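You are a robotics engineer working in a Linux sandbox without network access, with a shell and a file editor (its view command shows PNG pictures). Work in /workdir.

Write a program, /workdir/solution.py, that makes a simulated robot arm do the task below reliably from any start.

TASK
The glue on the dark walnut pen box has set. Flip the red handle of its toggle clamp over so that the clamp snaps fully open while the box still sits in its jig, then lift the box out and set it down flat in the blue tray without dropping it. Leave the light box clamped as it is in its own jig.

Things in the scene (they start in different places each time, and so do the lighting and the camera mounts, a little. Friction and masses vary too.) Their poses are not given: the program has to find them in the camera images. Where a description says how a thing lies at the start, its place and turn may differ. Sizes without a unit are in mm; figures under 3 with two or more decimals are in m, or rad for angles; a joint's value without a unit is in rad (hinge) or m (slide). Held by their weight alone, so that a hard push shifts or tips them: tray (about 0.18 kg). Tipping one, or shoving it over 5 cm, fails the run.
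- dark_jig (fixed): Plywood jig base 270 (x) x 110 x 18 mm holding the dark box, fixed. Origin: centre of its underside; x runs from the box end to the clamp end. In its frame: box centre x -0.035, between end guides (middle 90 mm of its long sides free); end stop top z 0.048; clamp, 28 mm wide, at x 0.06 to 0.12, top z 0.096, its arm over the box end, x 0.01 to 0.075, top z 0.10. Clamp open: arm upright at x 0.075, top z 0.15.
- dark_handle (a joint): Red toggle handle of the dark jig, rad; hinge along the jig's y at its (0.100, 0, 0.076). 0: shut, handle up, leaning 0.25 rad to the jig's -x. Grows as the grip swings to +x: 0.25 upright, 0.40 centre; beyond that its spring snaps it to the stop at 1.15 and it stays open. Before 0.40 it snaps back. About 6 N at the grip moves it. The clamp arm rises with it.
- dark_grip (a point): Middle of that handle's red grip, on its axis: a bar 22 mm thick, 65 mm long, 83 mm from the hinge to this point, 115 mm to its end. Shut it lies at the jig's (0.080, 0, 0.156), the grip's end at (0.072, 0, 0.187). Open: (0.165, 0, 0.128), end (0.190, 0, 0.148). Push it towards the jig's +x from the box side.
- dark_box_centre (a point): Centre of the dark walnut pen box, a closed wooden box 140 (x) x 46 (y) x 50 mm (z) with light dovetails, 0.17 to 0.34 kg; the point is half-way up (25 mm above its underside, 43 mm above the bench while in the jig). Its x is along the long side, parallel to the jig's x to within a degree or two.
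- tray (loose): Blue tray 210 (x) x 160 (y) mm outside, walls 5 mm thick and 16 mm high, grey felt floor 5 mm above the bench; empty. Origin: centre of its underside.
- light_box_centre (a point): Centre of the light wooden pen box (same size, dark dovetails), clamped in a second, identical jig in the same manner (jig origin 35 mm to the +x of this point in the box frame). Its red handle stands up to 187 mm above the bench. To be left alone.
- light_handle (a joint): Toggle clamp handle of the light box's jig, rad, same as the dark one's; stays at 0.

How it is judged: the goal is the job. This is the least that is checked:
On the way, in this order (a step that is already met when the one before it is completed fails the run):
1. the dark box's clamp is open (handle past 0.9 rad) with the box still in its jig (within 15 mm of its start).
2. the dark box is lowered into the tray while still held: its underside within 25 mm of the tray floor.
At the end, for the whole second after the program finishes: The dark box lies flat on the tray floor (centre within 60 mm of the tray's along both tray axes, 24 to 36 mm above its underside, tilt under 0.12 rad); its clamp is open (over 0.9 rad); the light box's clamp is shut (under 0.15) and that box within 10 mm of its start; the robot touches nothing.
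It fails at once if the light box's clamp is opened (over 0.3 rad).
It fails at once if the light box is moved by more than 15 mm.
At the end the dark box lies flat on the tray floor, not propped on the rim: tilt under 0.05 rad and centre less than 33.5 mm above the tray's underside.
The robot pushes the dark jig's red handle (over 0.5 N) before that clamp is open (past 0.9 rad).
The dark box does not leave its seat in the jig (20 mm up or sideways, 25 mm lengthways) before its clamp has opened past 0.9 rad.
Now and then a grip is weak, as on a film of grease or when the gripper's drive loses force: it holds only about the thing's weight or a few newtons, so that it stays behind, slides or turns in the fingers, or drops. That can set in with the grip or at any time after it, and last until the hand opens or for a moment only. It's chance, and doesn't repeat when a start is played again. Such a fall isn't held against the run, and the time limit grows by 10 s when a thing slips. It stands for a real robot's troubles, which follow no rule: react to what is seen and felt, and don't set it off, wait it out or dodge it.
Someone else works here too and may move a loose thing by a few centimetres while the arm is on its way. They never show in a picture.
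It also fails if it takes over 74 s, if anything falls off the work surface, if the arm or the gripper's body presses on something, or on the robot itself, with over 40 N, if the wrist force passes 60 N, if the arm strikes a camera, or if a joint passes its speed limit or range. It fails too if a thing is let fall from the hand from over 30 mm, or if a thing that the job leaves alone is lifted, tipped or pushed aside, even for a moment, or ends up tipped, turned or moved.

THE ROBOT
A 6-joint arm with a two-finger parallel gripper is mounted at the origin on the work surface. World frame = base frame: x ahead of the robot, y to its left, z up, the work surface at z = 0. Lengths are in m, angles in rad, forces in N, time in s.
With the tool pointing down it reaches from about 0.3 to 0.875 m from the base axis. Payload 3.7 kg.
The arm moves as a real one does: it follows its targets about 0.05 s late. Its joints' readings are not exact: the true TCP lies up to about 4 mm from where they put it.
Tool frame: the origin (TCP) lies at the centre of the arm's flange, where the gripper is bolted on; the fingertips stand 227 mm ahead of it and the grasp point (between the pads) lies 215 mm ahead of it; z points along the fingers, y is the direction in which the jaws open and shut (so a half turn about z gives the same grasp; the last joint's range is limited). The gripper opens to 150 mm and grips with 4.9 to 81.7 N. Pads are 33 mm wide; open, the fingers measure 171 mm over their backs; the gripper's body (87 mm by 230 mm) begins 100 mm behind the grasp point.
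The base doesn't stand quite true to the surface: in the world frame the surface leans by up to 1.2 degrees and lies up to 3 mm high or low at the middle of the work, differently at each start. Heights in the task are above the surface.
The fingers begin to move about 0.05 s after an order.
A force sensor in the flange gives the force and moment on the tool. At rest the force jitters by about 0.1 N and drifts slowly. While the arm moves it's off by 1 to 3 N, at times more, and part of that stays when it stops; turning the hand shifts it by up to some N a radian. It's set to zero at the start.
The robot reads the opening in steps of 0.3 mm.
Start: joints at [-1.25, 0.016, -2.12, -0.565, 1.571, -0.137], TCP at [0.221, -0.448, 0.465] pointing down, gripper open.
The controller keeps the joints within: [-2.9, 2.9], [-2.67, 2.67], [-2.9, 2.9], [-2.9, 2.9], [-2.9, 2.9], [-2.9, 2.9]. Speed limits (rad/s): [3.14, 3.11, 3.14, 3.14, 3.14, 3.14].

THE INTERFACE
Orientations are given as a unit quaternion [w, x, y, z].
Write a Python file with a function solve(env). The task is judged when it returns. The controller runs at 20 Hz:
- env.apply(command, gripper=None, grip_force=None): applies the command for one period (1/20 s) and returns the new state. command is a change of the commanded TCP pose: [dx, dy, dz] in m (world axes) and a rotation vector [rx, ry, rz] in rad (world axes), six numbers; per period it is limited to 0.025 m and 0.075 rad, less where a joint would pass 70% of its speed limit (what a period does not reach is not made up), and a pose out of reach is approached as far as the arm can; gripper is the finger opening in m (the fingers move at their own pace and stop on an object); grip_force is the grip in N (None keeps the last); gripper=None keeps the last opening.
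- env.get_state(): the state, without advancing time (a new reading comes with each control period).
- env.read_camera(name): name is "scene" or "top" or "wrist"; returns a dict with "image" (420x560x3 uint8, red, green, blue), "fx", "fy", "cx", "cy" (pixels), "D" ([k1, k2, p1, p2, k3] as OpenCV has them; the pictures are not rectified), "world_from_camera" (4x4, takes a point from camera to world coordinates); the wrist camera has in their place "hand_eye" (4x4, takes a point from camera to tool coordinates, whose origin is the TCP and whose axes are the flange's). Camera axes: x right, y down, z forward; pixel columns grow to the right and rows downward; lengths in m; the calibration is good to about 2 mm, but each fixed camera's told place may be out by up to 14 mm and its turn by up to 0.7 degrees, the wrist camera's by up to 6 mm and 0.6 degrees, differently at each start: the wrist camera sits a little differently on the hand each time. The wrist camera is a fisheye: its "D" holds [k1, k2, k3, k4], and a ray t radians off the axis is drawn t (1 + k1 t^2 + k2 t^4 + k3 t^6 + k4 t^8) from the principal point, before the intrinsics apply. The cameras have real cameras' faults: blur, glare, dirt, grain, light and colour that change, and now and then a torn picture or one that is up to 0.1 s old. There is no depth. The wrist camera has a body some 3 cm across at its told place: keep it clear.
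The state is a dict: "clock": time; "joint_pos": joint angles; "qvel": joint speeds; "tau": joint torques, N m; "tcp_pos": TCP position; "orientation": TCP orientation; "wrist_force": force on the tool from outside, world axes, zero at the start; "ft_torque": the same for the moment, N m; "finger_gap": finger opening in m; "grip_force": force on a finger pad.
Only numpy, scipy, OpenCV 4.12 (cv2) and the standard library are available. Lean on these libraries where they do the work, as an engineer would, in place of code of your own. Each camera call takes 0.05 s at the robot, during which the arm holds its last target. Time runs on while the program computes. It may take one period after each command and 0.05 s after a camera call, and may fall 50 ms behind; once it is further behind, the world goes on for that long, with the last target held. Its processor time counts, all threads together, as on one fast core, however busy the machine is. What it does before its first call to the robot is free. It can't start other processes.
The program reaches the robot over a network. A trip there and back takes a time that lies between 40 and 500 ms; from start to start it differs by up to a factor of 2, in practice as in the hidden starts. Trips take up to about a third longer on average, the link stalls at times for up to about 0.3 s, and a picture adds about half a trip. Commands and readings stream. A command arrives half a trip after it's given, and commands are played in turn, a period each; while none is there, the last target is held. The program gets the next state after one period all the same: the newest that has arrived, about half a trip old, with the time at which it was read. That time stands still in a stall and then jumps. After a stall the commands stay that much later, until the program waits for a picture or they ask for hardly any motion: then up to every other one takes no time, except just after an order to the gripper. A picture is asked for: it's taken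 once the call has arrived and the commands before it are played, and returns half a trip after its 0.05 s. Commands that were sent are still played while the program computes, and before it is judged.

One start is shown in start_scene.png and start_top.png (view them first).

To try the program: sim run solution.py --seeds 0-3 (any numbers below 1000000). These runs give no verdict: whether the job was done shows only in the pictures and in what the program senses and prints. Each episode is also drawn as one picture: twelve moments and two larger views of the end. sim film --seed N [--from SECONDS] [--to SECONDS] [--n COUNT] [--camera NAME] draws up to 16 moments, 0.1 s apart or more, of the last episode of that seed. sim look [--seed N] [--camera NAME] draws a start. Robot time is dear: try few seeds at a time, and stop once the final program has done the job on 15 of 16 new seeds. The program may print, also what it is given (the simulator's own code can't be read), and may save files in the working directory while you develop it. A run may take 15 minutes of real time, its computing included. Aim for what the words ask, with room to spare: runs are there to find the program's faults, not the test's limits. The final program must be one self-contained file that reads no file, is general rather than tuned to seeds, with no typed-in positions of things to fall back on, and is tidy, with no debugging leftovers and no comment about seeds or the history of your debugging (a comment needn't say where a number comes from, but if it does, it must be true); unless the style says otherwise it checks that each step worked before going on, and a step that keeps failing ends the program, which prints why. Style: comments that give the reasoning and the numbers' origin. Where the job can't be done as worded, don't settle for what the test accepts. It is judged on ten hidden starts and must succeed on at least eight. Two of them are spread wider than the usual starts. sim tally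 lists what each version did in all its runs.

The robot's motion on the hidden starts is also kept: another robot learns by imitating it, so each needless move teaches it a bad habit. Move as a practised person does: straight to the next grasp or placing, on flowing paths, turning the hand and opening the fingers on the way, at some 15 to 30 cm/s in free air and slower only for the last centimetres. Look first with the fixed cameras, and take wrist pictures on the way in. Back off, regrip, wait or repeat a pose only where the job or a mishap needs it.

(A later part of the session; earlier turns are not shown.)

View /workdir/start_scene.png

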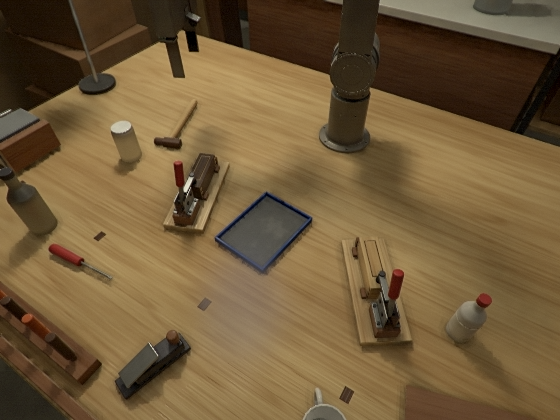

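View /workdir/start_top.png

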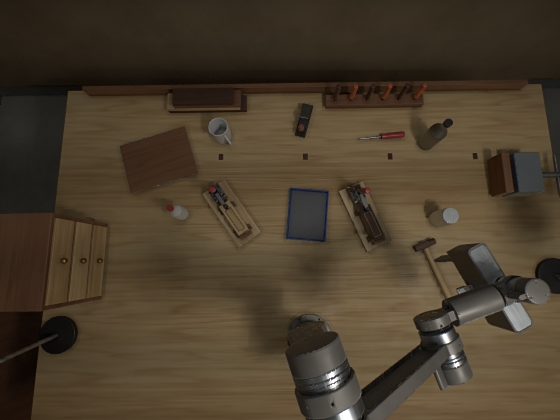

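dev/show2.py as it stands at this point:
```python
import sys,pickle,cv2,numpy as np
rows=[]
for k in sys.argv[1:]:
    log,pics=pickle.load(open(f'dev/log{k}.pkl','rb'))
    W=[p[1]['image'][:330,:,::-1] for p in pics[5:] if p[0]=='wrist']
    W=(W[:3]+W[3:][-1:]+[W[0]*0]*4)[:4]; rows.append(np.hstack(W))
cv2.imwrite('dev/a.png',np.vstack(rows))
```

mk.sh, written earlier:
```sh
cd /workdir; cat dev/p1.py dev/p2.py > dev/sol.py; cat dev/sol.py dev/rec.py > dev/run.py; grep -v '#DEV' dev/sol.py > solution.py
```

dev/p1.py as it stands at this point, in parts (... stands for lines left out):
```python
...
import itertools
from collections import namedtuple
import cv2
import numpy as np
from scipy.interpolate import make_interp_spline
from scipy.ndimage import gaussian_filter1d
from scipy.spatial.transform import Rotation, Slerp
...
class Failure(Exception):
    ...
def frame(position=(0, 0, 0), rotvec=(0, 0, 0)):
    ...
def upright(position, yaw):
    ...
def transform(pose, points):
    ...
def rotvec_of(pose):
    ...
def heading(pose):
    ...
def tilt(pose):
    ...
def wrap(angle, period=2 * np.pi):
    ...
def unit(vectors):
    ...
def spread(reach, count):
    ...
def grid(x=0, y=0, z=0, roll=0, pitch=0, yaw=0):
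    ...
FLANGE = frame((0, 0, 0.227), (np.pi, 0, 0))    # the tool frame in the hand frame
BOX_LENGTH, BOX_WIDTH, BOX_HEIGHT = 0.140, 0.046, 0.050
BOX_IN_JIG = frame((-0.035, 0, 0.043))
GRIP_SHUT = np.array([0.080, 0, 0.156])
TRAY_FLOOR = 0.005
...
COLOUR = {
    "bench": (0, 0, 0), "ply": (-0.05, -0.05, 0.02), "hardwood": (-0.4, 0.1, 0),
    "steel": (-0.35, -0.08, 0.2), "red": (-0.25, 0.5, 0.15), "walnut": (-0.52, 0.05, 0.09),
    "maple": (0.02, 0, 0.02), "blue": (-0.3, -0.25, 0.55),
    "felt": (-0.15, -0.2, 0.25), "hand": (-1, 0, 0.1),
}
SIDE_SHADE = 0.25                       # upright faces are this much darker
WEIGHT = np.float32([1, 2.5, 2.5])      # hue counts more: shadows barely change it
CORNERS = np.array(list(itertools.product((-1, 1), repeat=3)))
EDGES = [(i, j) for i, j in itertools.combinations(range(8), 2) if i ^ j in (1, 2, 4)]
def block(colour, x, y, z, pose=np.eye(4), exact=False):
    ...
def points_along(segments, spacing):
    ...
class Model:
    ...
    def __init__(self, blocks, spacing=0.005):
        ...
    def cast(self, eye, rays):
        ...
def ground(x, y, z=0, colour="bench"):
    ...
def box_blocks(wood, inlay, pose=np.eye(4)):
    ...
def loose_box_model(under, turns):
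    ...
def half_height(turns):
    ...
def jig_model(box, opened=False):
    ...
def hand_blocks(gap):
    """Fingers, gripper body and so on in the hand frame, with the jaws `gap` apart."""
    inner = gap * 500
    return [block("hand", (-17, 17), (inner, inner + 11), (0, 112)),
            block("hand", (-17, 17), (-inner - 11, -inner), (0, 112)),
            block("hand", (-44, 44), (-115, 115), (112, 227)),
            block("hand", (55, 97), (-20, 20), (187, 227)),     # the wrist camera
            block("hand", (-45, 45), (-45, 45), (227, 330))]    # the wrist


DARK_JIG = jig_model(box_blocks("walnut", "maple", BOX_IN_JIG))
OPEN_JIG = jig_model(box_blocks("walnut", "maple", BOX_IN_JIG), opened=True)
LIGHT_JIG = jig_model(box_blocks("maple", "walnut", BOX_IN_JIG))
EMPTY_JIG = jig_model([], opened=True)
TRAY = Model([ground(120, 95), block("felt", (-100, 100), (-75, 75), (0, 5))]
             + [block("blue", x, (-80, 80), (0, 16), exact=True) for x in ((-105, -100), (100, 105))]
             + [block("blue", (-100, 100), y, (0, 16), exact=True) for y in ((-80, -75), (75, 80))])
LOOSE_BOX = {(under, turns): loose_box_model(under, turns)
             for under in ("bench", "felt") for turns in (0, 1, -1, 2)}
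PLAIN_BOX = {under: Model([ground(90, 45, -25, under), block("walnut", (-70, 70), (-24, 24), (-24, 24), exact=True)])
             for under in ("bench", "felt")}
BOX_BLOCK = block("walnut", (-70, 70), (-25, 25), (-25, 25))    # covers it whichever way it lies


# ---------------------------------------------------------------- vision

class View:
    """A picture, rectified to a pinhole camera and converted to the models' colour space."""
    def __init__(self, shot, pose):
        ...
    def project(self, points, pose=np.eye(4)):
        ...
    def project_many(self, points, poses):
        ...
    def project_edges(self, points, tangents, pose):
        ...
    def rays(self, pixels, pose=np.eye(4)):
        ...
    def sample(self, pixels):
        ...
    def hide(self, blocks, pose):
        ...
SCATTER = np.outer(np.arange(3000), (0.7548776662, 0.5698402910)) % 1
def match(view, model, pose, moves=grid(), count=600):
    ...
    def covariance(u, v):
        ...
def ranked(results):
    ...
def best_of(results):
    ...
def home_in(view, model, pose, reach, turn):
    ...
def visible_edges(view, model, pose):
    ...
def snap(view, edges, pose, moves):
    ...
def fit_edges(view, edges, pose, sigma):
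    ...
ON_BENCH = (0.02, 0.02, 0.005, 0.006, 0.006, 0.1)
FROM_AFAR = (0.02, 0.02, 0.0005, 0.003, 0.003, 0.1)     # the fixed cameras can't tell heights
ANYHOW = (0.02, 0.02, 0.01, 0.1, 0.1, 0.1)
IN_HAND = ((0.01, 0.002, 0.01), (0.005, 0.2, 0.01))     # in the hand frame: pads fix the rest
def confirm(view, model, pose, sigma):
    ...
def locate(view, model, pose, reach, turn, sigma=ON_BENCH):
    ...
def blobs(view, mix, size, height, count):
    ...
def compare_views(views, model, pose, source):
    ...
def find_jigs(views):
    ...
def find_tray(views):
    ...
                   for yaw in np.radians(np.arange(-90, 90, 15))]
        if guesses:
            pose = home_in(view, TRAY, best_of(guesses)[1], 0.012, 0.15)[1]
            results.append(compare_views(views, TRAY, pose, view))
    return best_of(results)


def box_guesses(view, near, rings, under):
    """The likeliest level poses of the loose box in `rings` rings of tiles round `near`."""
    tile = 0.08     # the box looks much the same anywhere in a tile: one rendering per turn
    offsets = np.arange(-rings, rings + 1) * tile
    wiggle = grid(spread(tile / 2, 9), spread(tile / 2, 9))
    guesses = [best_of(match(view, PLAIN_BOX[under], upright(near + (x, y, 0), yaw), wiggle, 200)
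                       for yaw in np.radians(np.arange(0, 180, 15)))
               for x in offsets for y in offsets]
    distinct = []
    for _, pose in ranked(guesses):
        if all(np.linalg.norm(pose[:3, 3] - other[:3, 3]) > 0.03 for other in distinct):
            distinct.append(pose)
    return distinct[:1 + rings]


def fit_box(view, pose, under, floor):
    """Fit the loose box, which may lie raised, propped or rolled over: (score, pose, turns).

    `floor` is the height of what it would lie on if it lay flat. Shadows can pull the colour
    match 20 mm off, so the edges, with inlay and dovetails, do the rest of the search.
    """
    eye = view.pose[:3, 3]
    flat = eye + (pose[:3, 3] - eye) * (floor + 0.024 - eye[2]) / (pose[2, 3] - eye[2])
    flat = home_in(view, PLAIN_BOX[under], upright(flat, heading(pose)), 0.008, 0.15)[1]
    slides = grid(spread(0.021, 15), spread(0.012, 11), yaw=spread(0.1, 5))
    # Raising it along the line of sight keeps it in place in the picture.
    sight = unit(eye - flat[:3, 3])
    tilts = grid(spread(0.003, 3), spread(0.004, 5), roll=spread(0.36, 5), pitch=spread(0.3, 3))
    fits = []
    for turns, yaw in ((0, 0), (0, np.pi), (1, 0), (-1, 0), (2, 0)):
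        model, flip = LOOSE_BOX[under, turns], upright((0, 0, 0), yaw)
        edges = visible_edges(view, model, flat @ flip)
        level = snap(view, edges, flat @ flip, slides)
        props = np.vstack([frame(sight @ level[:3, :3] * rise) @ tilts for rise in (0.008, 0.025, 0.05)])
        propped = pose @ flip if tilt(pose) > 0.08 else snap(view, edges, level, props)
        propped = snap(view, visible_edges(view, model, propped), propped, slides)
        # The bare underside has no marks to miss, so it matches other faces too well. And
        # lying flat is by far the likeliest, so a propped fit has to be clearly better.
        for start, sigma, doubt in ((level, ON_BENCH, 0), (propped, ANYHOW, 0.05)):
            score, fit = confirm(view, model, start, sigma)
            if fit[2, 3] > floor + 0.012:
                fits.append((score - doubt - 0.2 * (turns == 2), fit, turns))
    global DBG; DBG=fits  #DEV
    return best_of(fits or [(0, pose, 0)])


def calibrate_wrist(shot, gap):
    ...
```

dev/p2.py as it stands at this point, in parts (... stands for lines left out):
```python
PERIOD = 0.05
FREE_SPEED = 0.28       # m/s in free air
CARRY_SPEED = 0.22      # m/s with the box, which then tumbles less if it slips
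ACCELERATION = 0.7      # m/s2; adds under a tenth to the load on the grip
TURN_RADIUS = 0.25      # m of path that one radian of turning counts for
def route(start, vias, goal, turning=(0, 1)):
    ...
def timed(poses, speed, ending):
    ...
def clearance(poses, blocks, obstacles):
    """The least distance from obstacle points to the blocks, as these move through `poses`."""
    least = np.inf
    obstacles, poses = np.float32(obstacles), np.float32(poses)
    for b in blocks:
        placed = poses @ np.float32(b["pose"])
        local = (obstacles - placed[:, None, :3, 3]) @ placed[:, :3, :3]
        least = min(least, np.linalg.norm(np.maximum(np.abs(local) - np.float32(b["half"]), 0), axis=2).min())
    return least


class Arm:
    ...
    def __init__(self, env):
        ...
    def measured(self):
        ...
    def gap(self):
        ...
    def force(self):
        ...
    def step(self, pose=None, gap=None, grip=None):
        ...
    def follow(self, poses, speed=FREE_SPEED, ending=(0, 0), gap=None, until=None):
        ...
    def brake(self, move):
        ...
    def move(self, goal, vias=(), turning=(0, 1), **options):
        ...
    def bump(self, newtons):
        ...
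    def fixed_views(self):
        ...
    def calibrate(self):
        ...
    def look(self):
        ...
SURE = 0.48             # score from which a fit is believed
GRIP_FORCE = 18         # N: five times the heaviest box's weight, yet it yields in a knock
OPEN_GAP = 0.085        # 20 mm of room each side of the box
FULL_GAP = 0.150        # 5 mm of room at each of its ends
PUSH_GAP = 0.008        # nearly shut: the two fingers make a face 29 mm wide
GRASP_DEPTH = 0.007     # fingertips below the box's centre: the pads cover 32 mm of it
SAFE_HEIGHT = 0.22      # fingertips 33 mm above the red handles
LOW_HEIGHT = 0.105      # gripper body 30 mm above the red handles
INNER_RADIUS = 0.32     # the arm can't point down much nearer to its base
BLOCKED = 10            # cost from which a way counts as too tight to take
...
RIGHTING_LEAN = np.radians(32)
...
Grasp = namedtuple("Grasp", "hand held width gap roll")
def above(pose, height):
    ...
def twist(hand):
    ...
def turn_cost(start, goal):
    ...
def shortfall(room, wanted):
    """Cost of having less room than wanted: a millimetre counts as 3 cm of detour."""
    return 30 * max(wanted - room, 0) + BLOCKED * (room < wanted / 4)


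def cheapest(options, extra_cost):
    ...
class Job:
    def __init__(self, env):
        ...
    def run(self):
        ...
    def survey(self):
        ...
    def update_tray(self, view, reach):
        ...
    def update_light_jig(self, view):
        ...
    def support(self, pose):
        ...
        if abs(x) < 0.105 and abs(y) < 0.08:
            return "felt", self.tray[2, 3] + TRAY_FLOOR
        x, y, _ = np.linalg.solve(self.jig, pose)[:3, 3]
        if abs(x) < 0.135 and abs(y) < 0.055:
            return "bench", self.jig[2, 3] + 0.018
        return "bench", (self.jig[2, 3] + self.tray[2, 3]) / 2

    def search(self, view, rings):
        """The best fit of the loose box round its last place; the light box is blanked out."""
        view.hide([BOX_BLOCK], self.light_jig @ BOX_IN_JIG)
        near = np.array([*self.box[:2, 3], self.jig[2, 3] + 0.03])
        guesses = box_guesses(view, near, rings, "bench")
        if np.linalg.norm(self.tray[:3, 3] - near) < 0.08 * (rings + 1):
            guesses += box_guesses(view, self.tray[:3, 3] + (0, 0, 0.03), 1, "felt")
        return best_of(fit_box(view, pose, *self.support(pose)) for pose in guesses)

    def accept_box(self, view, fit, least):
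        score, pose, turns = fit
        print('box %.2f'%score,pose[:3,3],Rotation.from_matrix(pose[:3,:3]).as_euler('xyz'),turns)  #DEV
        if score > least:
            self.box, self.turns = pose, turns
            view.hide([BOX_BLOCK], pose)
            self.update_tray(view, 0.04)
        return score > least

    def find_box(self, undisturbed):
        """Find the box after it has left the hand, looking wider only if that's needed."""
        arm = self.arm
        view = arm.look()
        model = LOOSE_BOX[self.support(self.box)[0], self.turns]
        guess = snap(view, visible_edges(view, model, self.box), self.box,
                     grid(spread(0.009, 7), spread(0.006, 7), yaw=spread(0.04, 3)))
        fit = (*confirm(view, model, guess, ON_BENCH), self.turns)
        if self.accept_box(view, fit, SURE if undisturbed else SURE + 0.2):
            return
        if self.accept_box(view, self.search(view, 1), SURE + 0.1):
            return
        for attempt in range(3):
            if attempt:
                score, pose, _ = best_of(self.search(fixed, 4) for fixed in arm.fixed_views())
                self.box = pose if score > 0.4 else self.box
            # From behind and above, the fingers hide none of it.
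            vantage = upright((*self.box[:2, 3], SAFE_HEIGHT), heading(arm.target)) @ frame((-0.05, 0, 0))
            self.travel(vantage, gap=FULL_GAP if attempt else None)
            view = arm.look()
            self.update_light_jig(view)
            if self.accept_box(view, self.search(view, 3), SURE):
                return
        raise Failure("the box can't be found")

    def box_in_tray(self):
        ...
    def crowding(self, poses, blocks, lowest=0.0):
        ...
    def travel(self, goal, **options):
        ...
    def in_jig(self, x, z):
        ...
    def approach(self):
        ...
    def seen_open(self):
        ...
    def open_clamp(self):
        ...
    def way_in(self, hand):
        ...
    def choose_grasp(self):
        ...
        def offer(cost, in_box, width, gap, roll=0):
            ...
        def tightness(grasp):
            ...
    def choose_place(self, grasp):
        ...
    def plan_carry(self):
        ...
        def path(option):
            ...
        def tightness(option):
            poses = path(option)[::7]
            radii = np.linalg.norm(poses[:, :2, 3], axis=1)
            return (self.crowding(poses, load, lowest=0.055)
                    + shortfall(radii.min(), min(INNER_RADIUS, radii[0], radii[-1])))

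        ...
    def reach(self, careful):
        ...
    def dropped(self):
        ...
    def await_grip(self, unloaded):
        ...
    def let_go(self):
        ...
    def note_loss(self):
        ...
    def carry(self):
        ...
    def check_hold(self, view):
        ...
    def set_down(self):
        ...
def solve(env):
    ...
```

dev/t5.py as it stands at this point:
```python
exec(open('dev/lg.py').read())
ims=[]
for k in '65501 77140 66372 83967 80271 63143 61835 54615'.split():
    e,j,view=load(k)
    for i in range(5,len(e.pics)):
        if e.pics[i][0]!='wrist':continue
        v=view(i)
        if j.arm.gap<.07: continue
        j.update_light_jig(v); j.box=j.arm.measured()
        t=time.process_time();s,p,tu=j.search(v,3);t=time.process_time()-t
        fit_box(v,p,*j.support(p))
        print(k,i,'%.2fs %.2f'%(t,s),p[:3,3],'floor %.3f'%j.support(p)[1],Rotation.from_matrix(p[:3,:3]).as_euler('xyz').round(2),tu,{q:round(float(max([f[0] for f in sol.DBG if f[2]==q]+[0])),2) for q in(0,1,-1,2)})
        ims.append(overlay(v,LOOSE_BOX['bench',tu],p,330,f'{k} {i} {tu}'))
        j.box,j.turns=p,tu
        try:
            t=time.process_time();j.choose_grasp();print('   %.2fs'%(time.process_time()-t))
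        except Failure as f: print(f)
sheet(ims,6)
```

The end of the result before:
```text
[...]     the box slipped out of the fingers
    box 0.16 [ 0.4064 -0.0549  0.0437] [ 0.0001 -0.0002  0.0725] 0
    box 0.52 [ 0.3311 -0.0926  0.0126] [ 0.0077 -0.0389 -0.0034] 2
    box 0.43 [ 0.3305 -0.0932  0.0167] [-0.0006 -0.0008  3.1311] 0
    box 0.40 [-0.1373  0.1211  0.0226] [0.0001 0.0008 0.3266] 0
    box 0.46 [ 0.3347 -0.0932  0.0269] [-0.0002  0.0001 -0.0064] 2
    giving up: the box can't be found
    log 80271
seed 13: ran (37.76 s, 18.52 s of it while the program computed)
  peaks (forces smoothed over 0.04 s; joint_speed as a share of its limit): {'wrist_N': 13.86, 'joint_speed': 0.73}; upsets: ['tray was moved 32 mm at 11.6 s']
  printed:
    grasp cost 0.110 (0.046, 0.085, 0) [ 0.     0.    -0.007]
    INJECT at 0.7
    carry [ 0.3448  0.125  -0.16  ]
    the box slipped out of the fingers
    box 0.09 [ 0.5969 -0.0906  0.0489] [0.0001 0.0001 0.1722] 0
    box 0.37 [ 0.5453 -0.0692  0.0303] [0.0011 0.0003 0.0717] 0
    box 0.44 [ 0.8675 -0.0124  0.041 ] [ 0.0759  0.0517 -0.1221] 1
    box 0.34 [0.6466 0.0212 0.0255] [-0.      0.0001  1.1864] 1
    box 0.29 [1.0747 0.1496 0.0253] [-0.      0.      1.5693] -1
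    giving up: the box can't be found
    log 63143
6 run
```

```bash
cd /workdir; cat > dev/show2.py <<'E'
import sys,pickle,cv2,numpy as np
rows=[]
for k in sys.argv[1:]:
    k,idx=k.split(':');log,pics=pickle.load(open(f'dev/log{k}.pkl','rb'))
    print(k,[(i,p[0][0]) for i,p in enumerate(pics)][5:])
    W=[pics[int(i)][1]['image'][:330,:,::-1] for i in idx.split(',')]
    W=(W+[W[0]*0]*4)[:4]; rows.append(np.hstack(W))
cv2.imwrite('dev/a.png',np.vstack(rows))
E
python3 dev/show2.py 77140:6,9,10,12 83967:5,6,7,9 80271:5,6,7,12 63143:5,6,7,9 65501:5,6,7,8
```

View /workdir/dev/a.png

```text
77140 [(5, 'w'), (6, 'w'), (7, 's'), (8, 't'), (9, 'w'), (10, 'w'), (11, 'w'), (12, 'w'), (13, 's'), (14, 't'), (15, 'w'), (16, 's'), (17, 't'), (18, 'w')]
83967 [(5, 'w'), (6, 'w'), (7, 's'), (8, 't'), (9, 'w'), (10, 's'), (11, 't'), (12, 'w')]
80271 [(5, 'w'), (6, 'w'), (7, 's'), (8, 't'), (9, 'w'), (10, 's'), (11, 't'), (12, 'w')]
63143 [(5, 'w'), (6, 'w'), (7, 's'), (8, 't'), (9, 'w'), (10, 's'), (11, 't'), (12, 'w')]
65501 [(5, 'w'), (6, 'w'), (7, 'w'), (8, 'w')]
```

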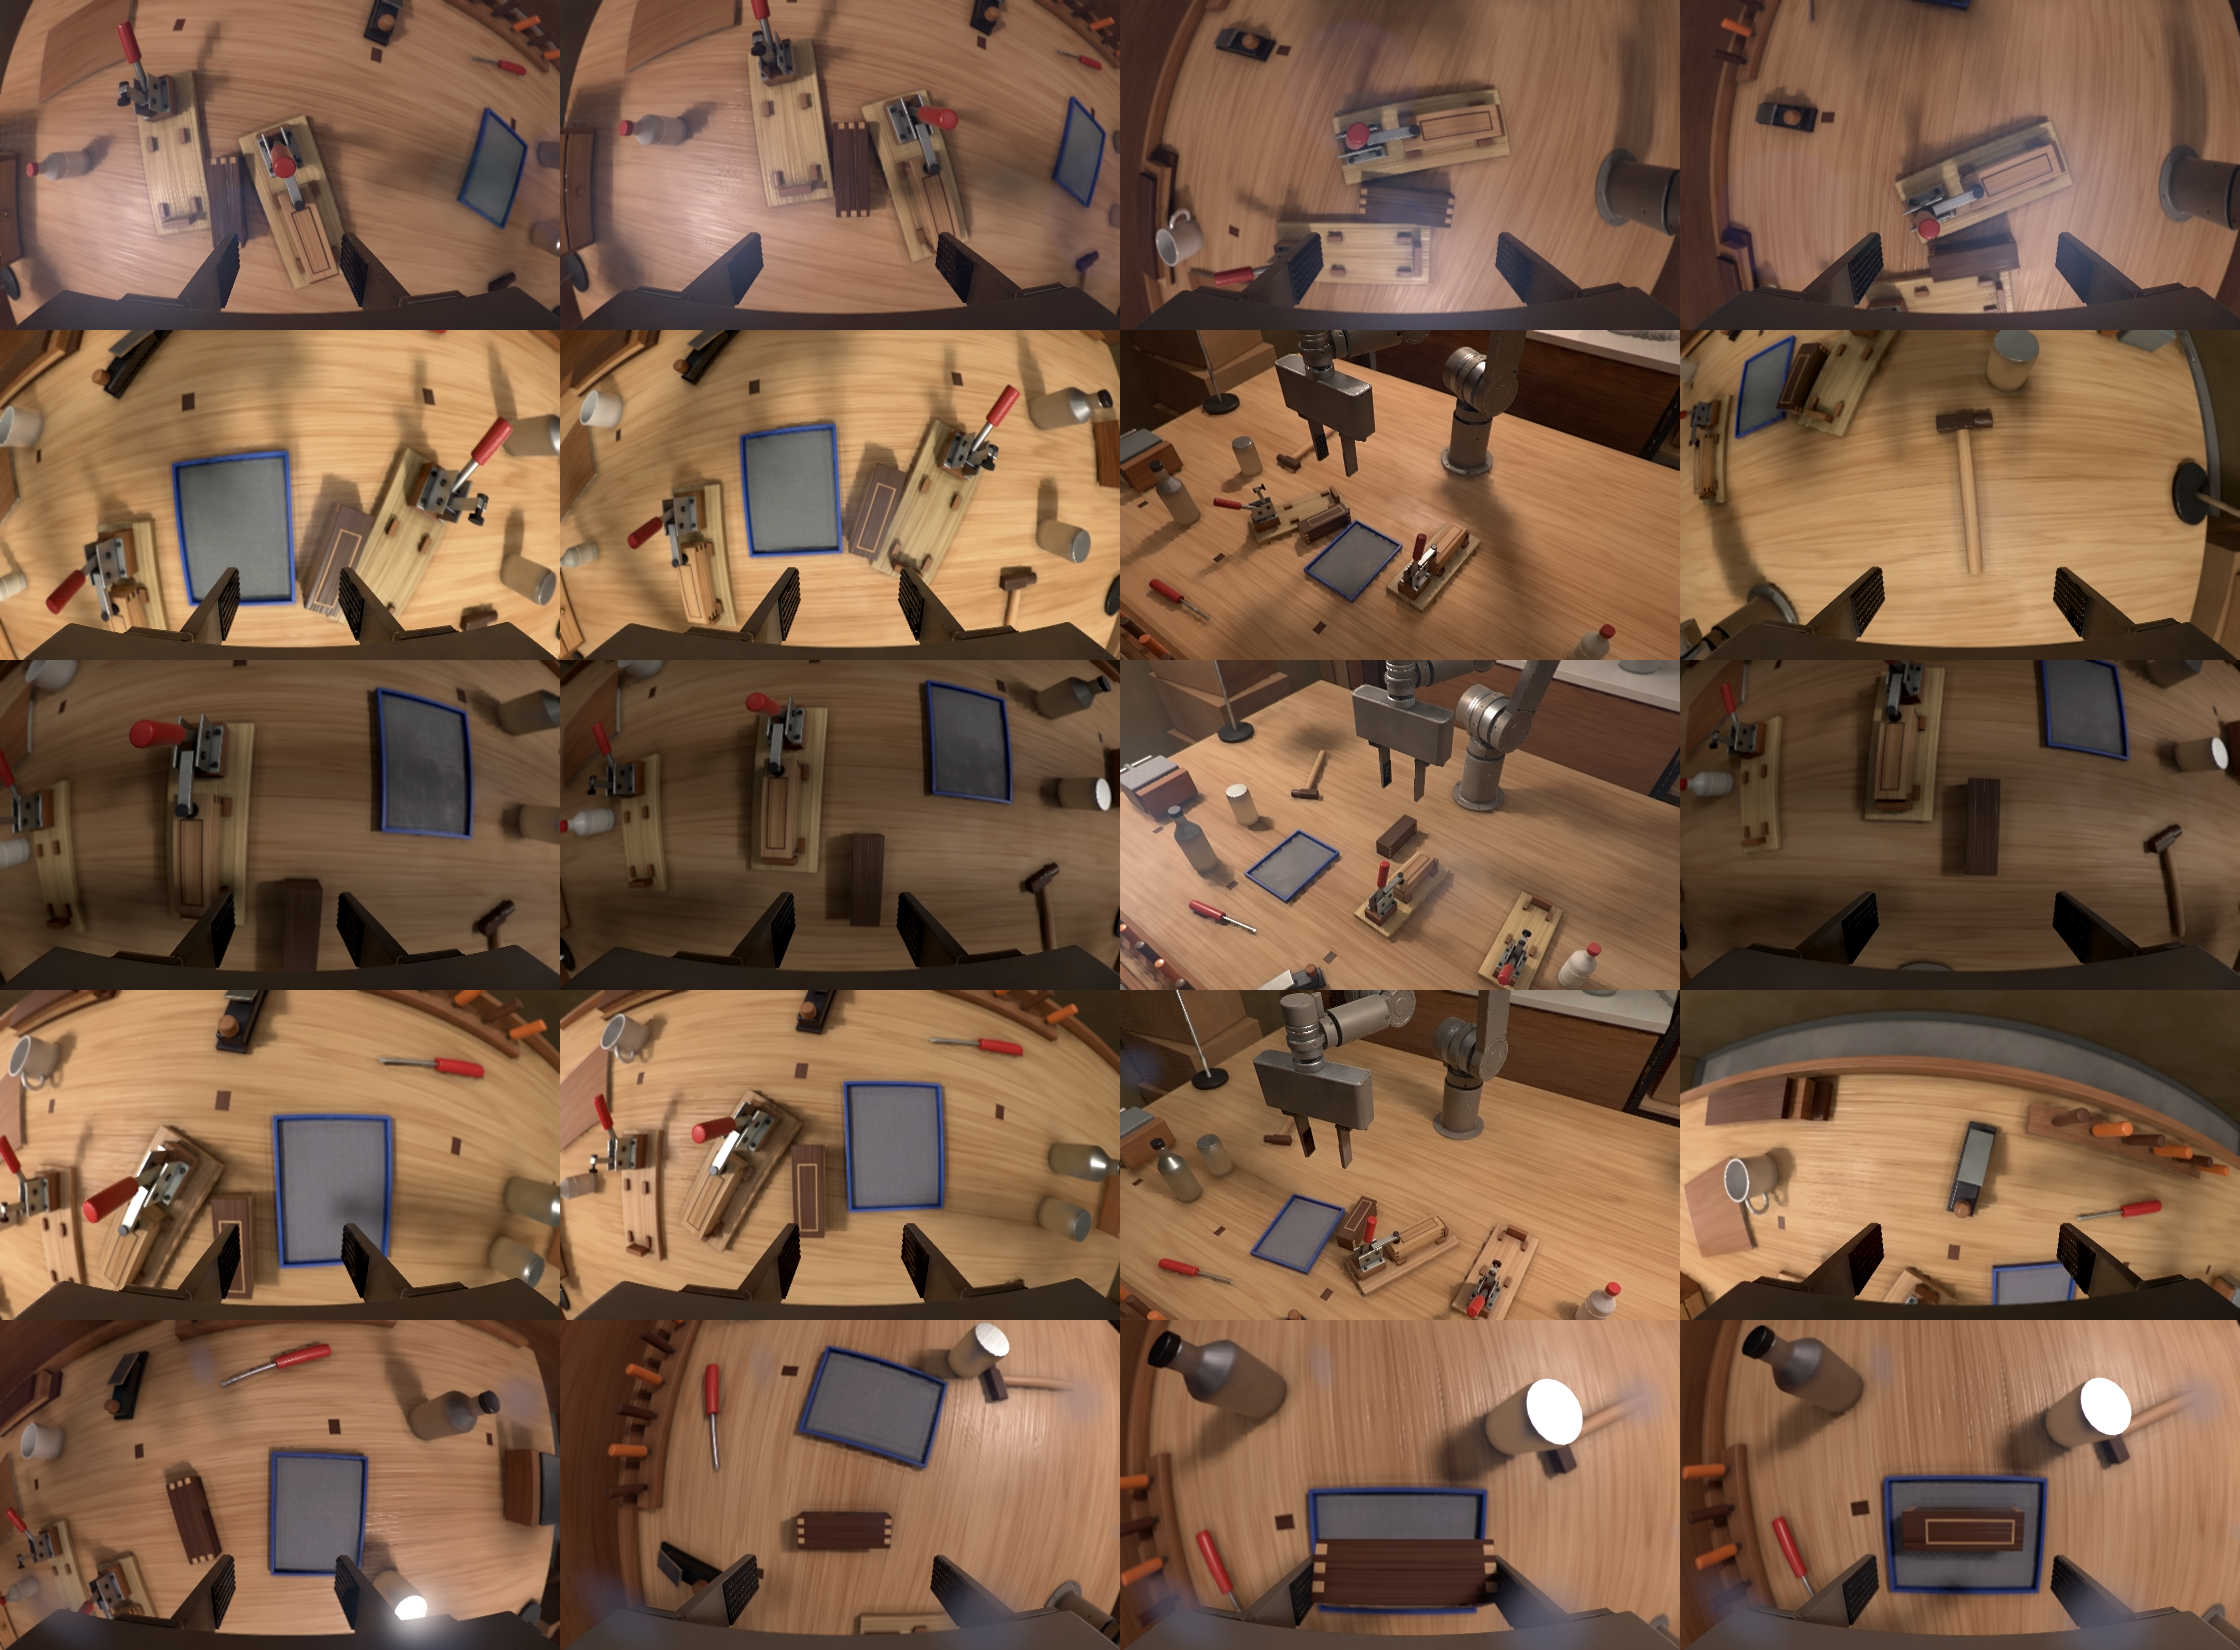

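```bash
cd /workdir; python3 - <<'E'
s=open('dev/p1.py').read()
def rep(a,b):
    global s
    assert a in s,a
    s=s.replace(a,b)
a=s.index('PLAIN_BOX = {');b=s.index('BOX_BLOCK =');s=s[:a]+s[b:]
a=s.index('def box_guesses');b=s.index('def fit_box')
s=s[:a]+'''MAP_STEP = 0.002    # m per cell of a bird's-eye map


def map_points(x, y):
    """The cells of a level map that reaches x and y from its centre."""
    xs, ys = (np.arange(-n, n + 1) * MAP_STEP for n in (round(x / MAP_STEP), round(y / MAP_STEP)))
    return np.stack(np.meshgrid(xs, ys, 0), -1)[:, :, 0]


def band_pass(colours):
    """Keep outlines and marks; drop grain, and shadows and glare."""
    colours = np.float32(colours * WEIGHT)
    return cv2.GaussianBlur(colours, (0, 0), 1) - cv2.GaussianBlur(colours, (0, 0), 4)


def face_template(turns):
    """The box's upper face from straight above, with a little bench round it."""
    cells, eye = map_points(0.1, 0.05), np.array([0, 0, 10.0])
    colours = LOOSE_BOX["bench", turns].cast(eye, unit(cells.reshape(-1, 3) - eye))[1]
    return band_pass(colours.reshape(cells.shape))[10:-10, 11:-11]


FACES = [face_template(0), face_template(0)[:, ::-1].copy(), face_template(1), face_template(2)]


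def box_guesses(view, near, reach):
    """The likeliest level poses of the loose box within about `reach` of the point `near`."""
    cells = map_points(reach + 0.08, reach + 0.03)
    guesses = []
    for yaw in np.radians(np.arange(0, 180, 7.5)):
        plane = upright(near, yaw)
        seen, clear = view.sample(view.project(cells + (0, 0, 0.024), plane))
        chart = band_pass(seen) * cv2.erode(clear, np.ones((5, 5)))[..., None]
        chart += np.float32(0.02) * (np.indices(chart.shape).sum(0) % 2)    # no blank patch to divide by
        for face in FACES:
            _, score, _, (col, row) = cv2.minMaxLoc(cv2.matchTemplate(chart, face, cv2.TM_CCORR_NORMED))
            guesses.append((score, plane @ frame(cells[row + len(face) // 2, col + face.shape[1] // 2])))
    distinct = []
    for _, pose in ranked(guesses):
        if all(np.linalg.norm(pose[:3, 3] - other[:3, 3]) > 0.015 for other in distinct):
            distinct.append(pose)
    return distinct[:4]


'''+s[b:]
rep('''    `floor` is the height of what it would lie on if it lay flat. Shadows can pull the colour
    match 20 mm off, so the edges, with inlay and dovetails, do the rest of the search.
''','''    `floor` is the height of what it would lie on if it lay flat.
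''')
rep("    flat = home_in(view, PLAIN_BOX[under], upright(flat, heading(pose)), 0.008, 0.15)[1]\n","    flat = upright(flat, heading(pose))\n")
rep("grid(spread(0.021, 15), spread(0.012, 11), yaw=spread(0.1, 5))","grid(spread(0.012, 9), spread(0.008, 9), yaw=spread(0.09, 7))")
rep('''                fits.append((score - doubt - 0.2 * (turns == 2), fit, turns))
    global DBG; DBG=fits  #DEV
    return best_of(fits or [(0, pose, 0)])''','''                fits.append((score - doubt - 0.2 * (turns == 2), score - doubt, fit, turns))
    global DBG; DBG=[f[1:] for f in fits]  #DEV
    return best_of(fits)[1:] if fits else (0, pose, 0)''')
open('dev/p1.py','w').write(s)
s=open('dev/p2.py').read()
a=s.index('    def search(');b=s.index('    def accept_box')
s=s[:a]+'''    def search(self, view, reach):
        """The best fit of the loose box round its last place; the light box is blanked out."""
        view.hide([BOX_BLOCK], self.light_jig @ BOX_IN_JIG)
        guesses = box_guesses(view, (*self.box[:2, 3], self.jig[2, 3] + 0.027), reach)
        fits = [fit_box(view, pose, *self.support(pose)) for pose in guesses]
        print('  fits',[(round(float(f[0]),2),f[2]) for f in fits])  #DEV
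        return max(fits, key=lambda fit: fit[0] - 0.2 * (fit[2] == 2))

'''+s[b:]
a=s.index('        if self.accept_box(view, self.search(view, 1)');b=s.index('        raise Failure("the box can\'t be found")')
s=s[:a]+'''        if self.accept_box(view, self.search(view, 0.12), SURE + 0.15):
            return
        # From above and a little behind, the fingers hide none of it; a jig might, so if
        # that fails look from either side.
        overhead = upright((*self.box[:2, 3], SAFE_HEIGHT), heading(arm.target))
        for x, y in ((-0.05, 0), (-0.05, 0.09), (-0.05, -0.09)):
            self.travel(overhead @ frame((x, y, 0)))
            view = arm.look()
            self.update_light_jig(view)
            if self.accept_box(view, self.search(view, 0.28), SURE + 0.04):
                return
'''+s[b:]
rep('''    """The least distance from obstacle points to the blocks, as these move through `poses`."""
    least = np.inf''','''    """The distance from the obstacle points to the blocks, at each of the blocks' `poses`."""
    least = np.inf''')
rep("least = min(least, np.linalg.norm(np.maximum(np.abs(local) - np.float32(b[\"half\"]), 0), axis=2).min())","outside = np.maximum(np.abs(local) - np.float32(b[\"half\"]), 0)\n        least = np.minimum(least, np.sqrt(np.einsum(\"pnc,pnc->pn\", outside, outside).min(1)))")
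rep('''    """Cost of having less room than wanted: a millimetre counts as 3 cm of detour."""
    return 30 * max(wanted - room, 0) + BLOCKED * (room < wanted / 4)''','''    """Cost of having less room than wanted along a way: a millimetre counts as 3 cm of detour.

    The mean is in it so that a tight start, which no way avoids, doesn't excuse the rest.
    """
    costs = 30 * np.maximum(wanted - room, 0) + BLOCKED * (room < wanted / 4)
    return costs.max() + costs.mean()''')
rep("shortfall(radii.min(), min(","shortfall(radii, min(")
open('dev/p2.py','w').write(s)
E
sh dev/mk.sh
sed -i "s/'65501 77140 66372 83967 80271 63143 61835 54615'/sys.argv[1]/; s/j.search(v,3)/j.search(v,.28)/" dev/t5.py
export OMP_NUM_THREADS=1 OPENBLAS_NUM_THREADS=1; python3 dev/t5.py '65501 77140 66372 83967 80271 63143 61835 54615'| grep -v -E "survey|^   |grasp"
```

View /workdir/dev/a.png

```text
  fits [(0.86, -1), (0.29, -1), (0.86, -1), (0.2, 1)]
65501 5 1.79s 0.86 [ 0.59   -0.1088  0.0192] floor -0.000 [-0.01 -0.02  0.16] -1 {0: 0.53, 1: 0.69, -1: 0.91, 2: 0.63}
  fits [(0.71, -1), (0.38, 1), (0.18, -1), (0.12, -1)]
65501 6 1.69s 0.71 [ 0.5895 -0.1096  0.0221] floor -0.000 [ 0.   -0.    0.17] -1 {0: 0.41, 1: 0.63, -1: 0.71, 2: 0.54}
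  fits [(0.4, 1), (0.22, -1), (0.12, -1), (0.22, 1)]
65501 7 1.73s 0.40 [ 0.7715 -0.5151  0.0235] floor -0.000 [-0.    0.    0.28] 1 {0: 0.39, 1: 0.42, -1: 0.37, 2: 0.45}
  fits [(0.38, 1), (0.16, 0), (0.18, -1), (0.22, 1)]
65501 8 1.77s 0.38 [ 0.7677 -0.5109  0.0249] floor -0.000 [-0.    0.    0.32] 1 {0: 0.37, 1: 0.4, -1: 0.38, 2: 0.42}
  fits [(0.21, -1), (0.19, -1), (0.18, -1), (0.12, 1)]
77140 5 1.71s 0.21 [0.519  0.0296 0.0242] floor 0.000 [-0.   -0.    0.53] -1 {0: 0.15, 1: 0.18, -1: 0.22, 2: 0.23}
  fits [(0.24, 1), (0.22, -1), (0.27, -1), (0.04, -1)]
77140 6 1.72s 0.27 [0.5423 0.0454 0.0244] floor 0.000 [-0.    0.    0.54] -1 {0: 0.14, 1: 0.28, -1: 0.25, 2: 0.23}
  fits [(0.43, -1), (0.62, 1), (0.29, 1), (0.2, -1)]
77140 9 1.70s 0.62 [0.4287 0.1998 0.027 ] floor 0.000 [ 0.   -0.    0.34] 1 {0: 0.37, 1: 0.62, -1: 0.61, 2: 0.51}
  fits [(0.12, 1), (0.2, -1), (0.36, 1), (0.37, -1)]
77140 10 1.67s 0.37 [0.4061 0.073  0.0234] floor 0.000 [-0.   -0.    0.53] -1 {0: 0.26, 1: 0.3, -1: 0.36, 2: 0.45}
  fits [(0.26, 1), (0.26, 0), (-0.04, 1), (0.09, 0)]
77140 11 1.80s 0.26 [0.5167 0.025  0.0233] floor 0.000 [-0.   -0.    0.53] 1 {0: 0.18, 1: 0.26, -1: 0.24, 2: 0.31}
  fits [(0.25, -1), (0.19, -1), (0.07, 0), (0.12, 1)]
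77140 12 1.73s 0.25 [0.5217 0.0361 0.0246] floor 0.000 [ 0.   -0.    0.53] -1 {0: 0.18, 1: 0.23, -1: 0.25, 2: 0.33}
  fits [(0.15, -1), (0.25, 1), (0.05, -1), (0.11, 0)]
77140 15 1.72s 0.25 [0.8343 0.0015 0.0401] floor 0.000 [ 0.12 -0.15  3.01] 1 {0: 0.23, 1: 0.19, -1: 0.23, 2: 0.34}
  fits [(0.15, 1), (0.23, 1), (0.18, -1), (0.09, 1)]
77140 18 1.64s 0.23 [0.5261 0.0344 0.0242] floor 0.000 [ 0.   -0.    0.54] 1 {0: 0.16, 1: 0.23, -1: 0.22, 2: 0.29}
  fits [(0.79, 1), (0.14, 0), (0.1, 1), (0.04, 0)]
66372 5 1.72s 0.79 [0.4073 0.057  0.0236] floor 0.003 [-0.13  0.04  0.03] 1 {0: 0.44, 1: 0.78, -1: 0.63, 2: 0.66}
  fits [(0.7, 1), (0.12, 1), (0.35, -1), (0.23, 1)]
66372 6 1.67s 0.70 [0.41   0.0598 0.0239] floor 0.003 [-0.    0.    0.03] 1 {0: 0.39, 1: 0.7, -1: 0.59, 2: 0.59}
  fits [(0.23, 1), (0.53, 1), (0.13, 1), (0.31, -1)]
66372 7 1.82s 0.53 [ 0.5334 -0.3138  0.0854] floor 0.005 [ 0.44 -0.    3.07] 1 {0: 0.36, 1: 0.54, -1: 0.47, 2: 0.54}
  fits [(0.14, 1), (0.26, 1), (0.28, 1), (0.19, -1)]
66372 8 1.72s 0.28 [ 0.3085 -0.475   0.0312] floor 0.003 [-0.14 -0.38  0.16] 1 {0: 0.23, 1: 0.28, -1: 0.3, 2: 0.31}
  fits [(0.16, -1), (0.15, 1), (0.11, 1), (0.21, 0)]
83967 5 1.80s 0.21 [ 0.5355 -0.2028  0.0314] floor 0.000 [ 0.09 -0.03 -0.38] 0 {0: 0.25, 1: 0.24, -1: 0.23, 2: 0.21}
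  fits [(0.48, 0), (0.17, -1), (0.13, 1), (0.16, 1)]
83967 6 1.82s 0.48 [ 0.4908 -0.19    0.024 ] floor 0.000 [-0.   -0.   -0.39] 0 {0: 0.48, 1: 0.23, -1: 0.3, 2: 0.35}
  fits [(0.16, -1), (0.15, -1), (0.17, -1), (0.14, 0)]
83967 9 1.66s 0.17 [ 0.1985 -0.4488  0.024 ] floor 0.000 [-0.   -0.    0.01] -1 {0: 0.07, 1: 0.15, -1: 0.17, 2: 0.21}
  fits [(0.16, -1), (0.26, 1), (0.09, -1), (0.23, 0)]
83967 12 1.91s 0.26 [-0.2372 -1.0645  0.0247] floor 0.000 [0.   0.   0.05] 1 {0: 0.23, 1: 0.27, -1: 0.26, 2: 0.28}
  fits [(0.51, -1), (0.12, 1), (0.4, -1), (0.28, -1)]
80271 5 1.89s 0.51 [ 0.3347 -0.0888  0.0263] floor -0.000 [ 0. -0. -0.] -1 {0: 0.46, 1: 0.51, -1: 0.51, 2: 0.72}
  fits [(0.43, 0), (0.22, 1), (0.26, -1), (0.18, -1)]
80271 6 1.79s 0.43 [ 0.3305 -0.0932  0.0168] floor -0.000 [-0.   -0.    3.13] 0 {0: 0.43, 1: 0.4, -1: 0.43, 2: 0.58}
  fits [(0.35, -1), (0.21, 1), (0.33, -1), (0.2, -1)]
80271 9 1.71s 0.35 [-0.0815  0.0979  0.021 ] floor -0.000 [-0.    0.    1.82] -1 {0: 0.34, 1: 0.37, -1: 0.41, 2: 0.41}
  fits [(0.66, 2), (0.24, -1), (0.14, -1), (0.16, 0)]
80271 12 1.72s 0.66 [ 0.3347 -0.0932  0.0269] floor -0.000 [-0.    0.   -0.01] 2 {0: 0.45, 1: 0.42, -1: 0.42, 2: 0.66}
  fits [(0.43, 1), (0.23, -1), (0.08, 0), (0.25, -1)]
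63143 5 1.68s 0.43 [ 0.8749 -0.0113  0.0193] floor 0.001 [0.   0.   3.01] 1 {0: 0.4, 1: 0.43, -1: 0.41, 2: 0.46}
  fits [(0.54, 0), (-0.04, 1), (0.24, 0), (0.25, 0)]
63143 6 1.71s 0.54 [ 0.539  -0.0417  0.0231] floor 0.001 [0.   0.   0.12] 0 {0: 0.54, 1: 0.36, -1: 0.3, 2: 0.45}
  fits [(0.36, -1), (0.17, -1), (0.25, -1), (0.03, -1)]
63143 9 1.59s 0.36 [ 0.8746 -0.0121  0.0312] floor 0.001 [0.01 0.29 3.01] -1 {0: 0.31, 1: 0.36, -1: 0.37, 2: 0.48}
  fits [(0.41, -1), (0.16, -1), (0.35, -1), (0.0, 0)]
63143 12 1.62s 0.41 [0.9993 0.2906 0.0382] floor 0.001 [-0.    0.39  1.57] -1 {0: 0.26, 1: 0.38, -1: 0.4, 2: 0.51}
  fits [(0.36, -1), (0.32, 0), (0.36, 0), (0.22, -1)]
61835 6 1.77s 0.36 [0.5395 0.5631 0.0254] floor -0.003 [-0.04 -0.29 -1.88] 0 {0: 0.35, 1: 0.38, -1: 0.37, 2: 0.51}
  fits [(0.2, -1), (0.3, -1), (0.32, 1), (0.24, -1)]
54615 6 1.73s 0.32 [ 0.7011 -0.5355  0.0303] floor -0.001 [-0.38 -0.24  1.3 ] 1 {0: 0.32, 1: 0.33, -1: 0.31, 2: 0.36}
```

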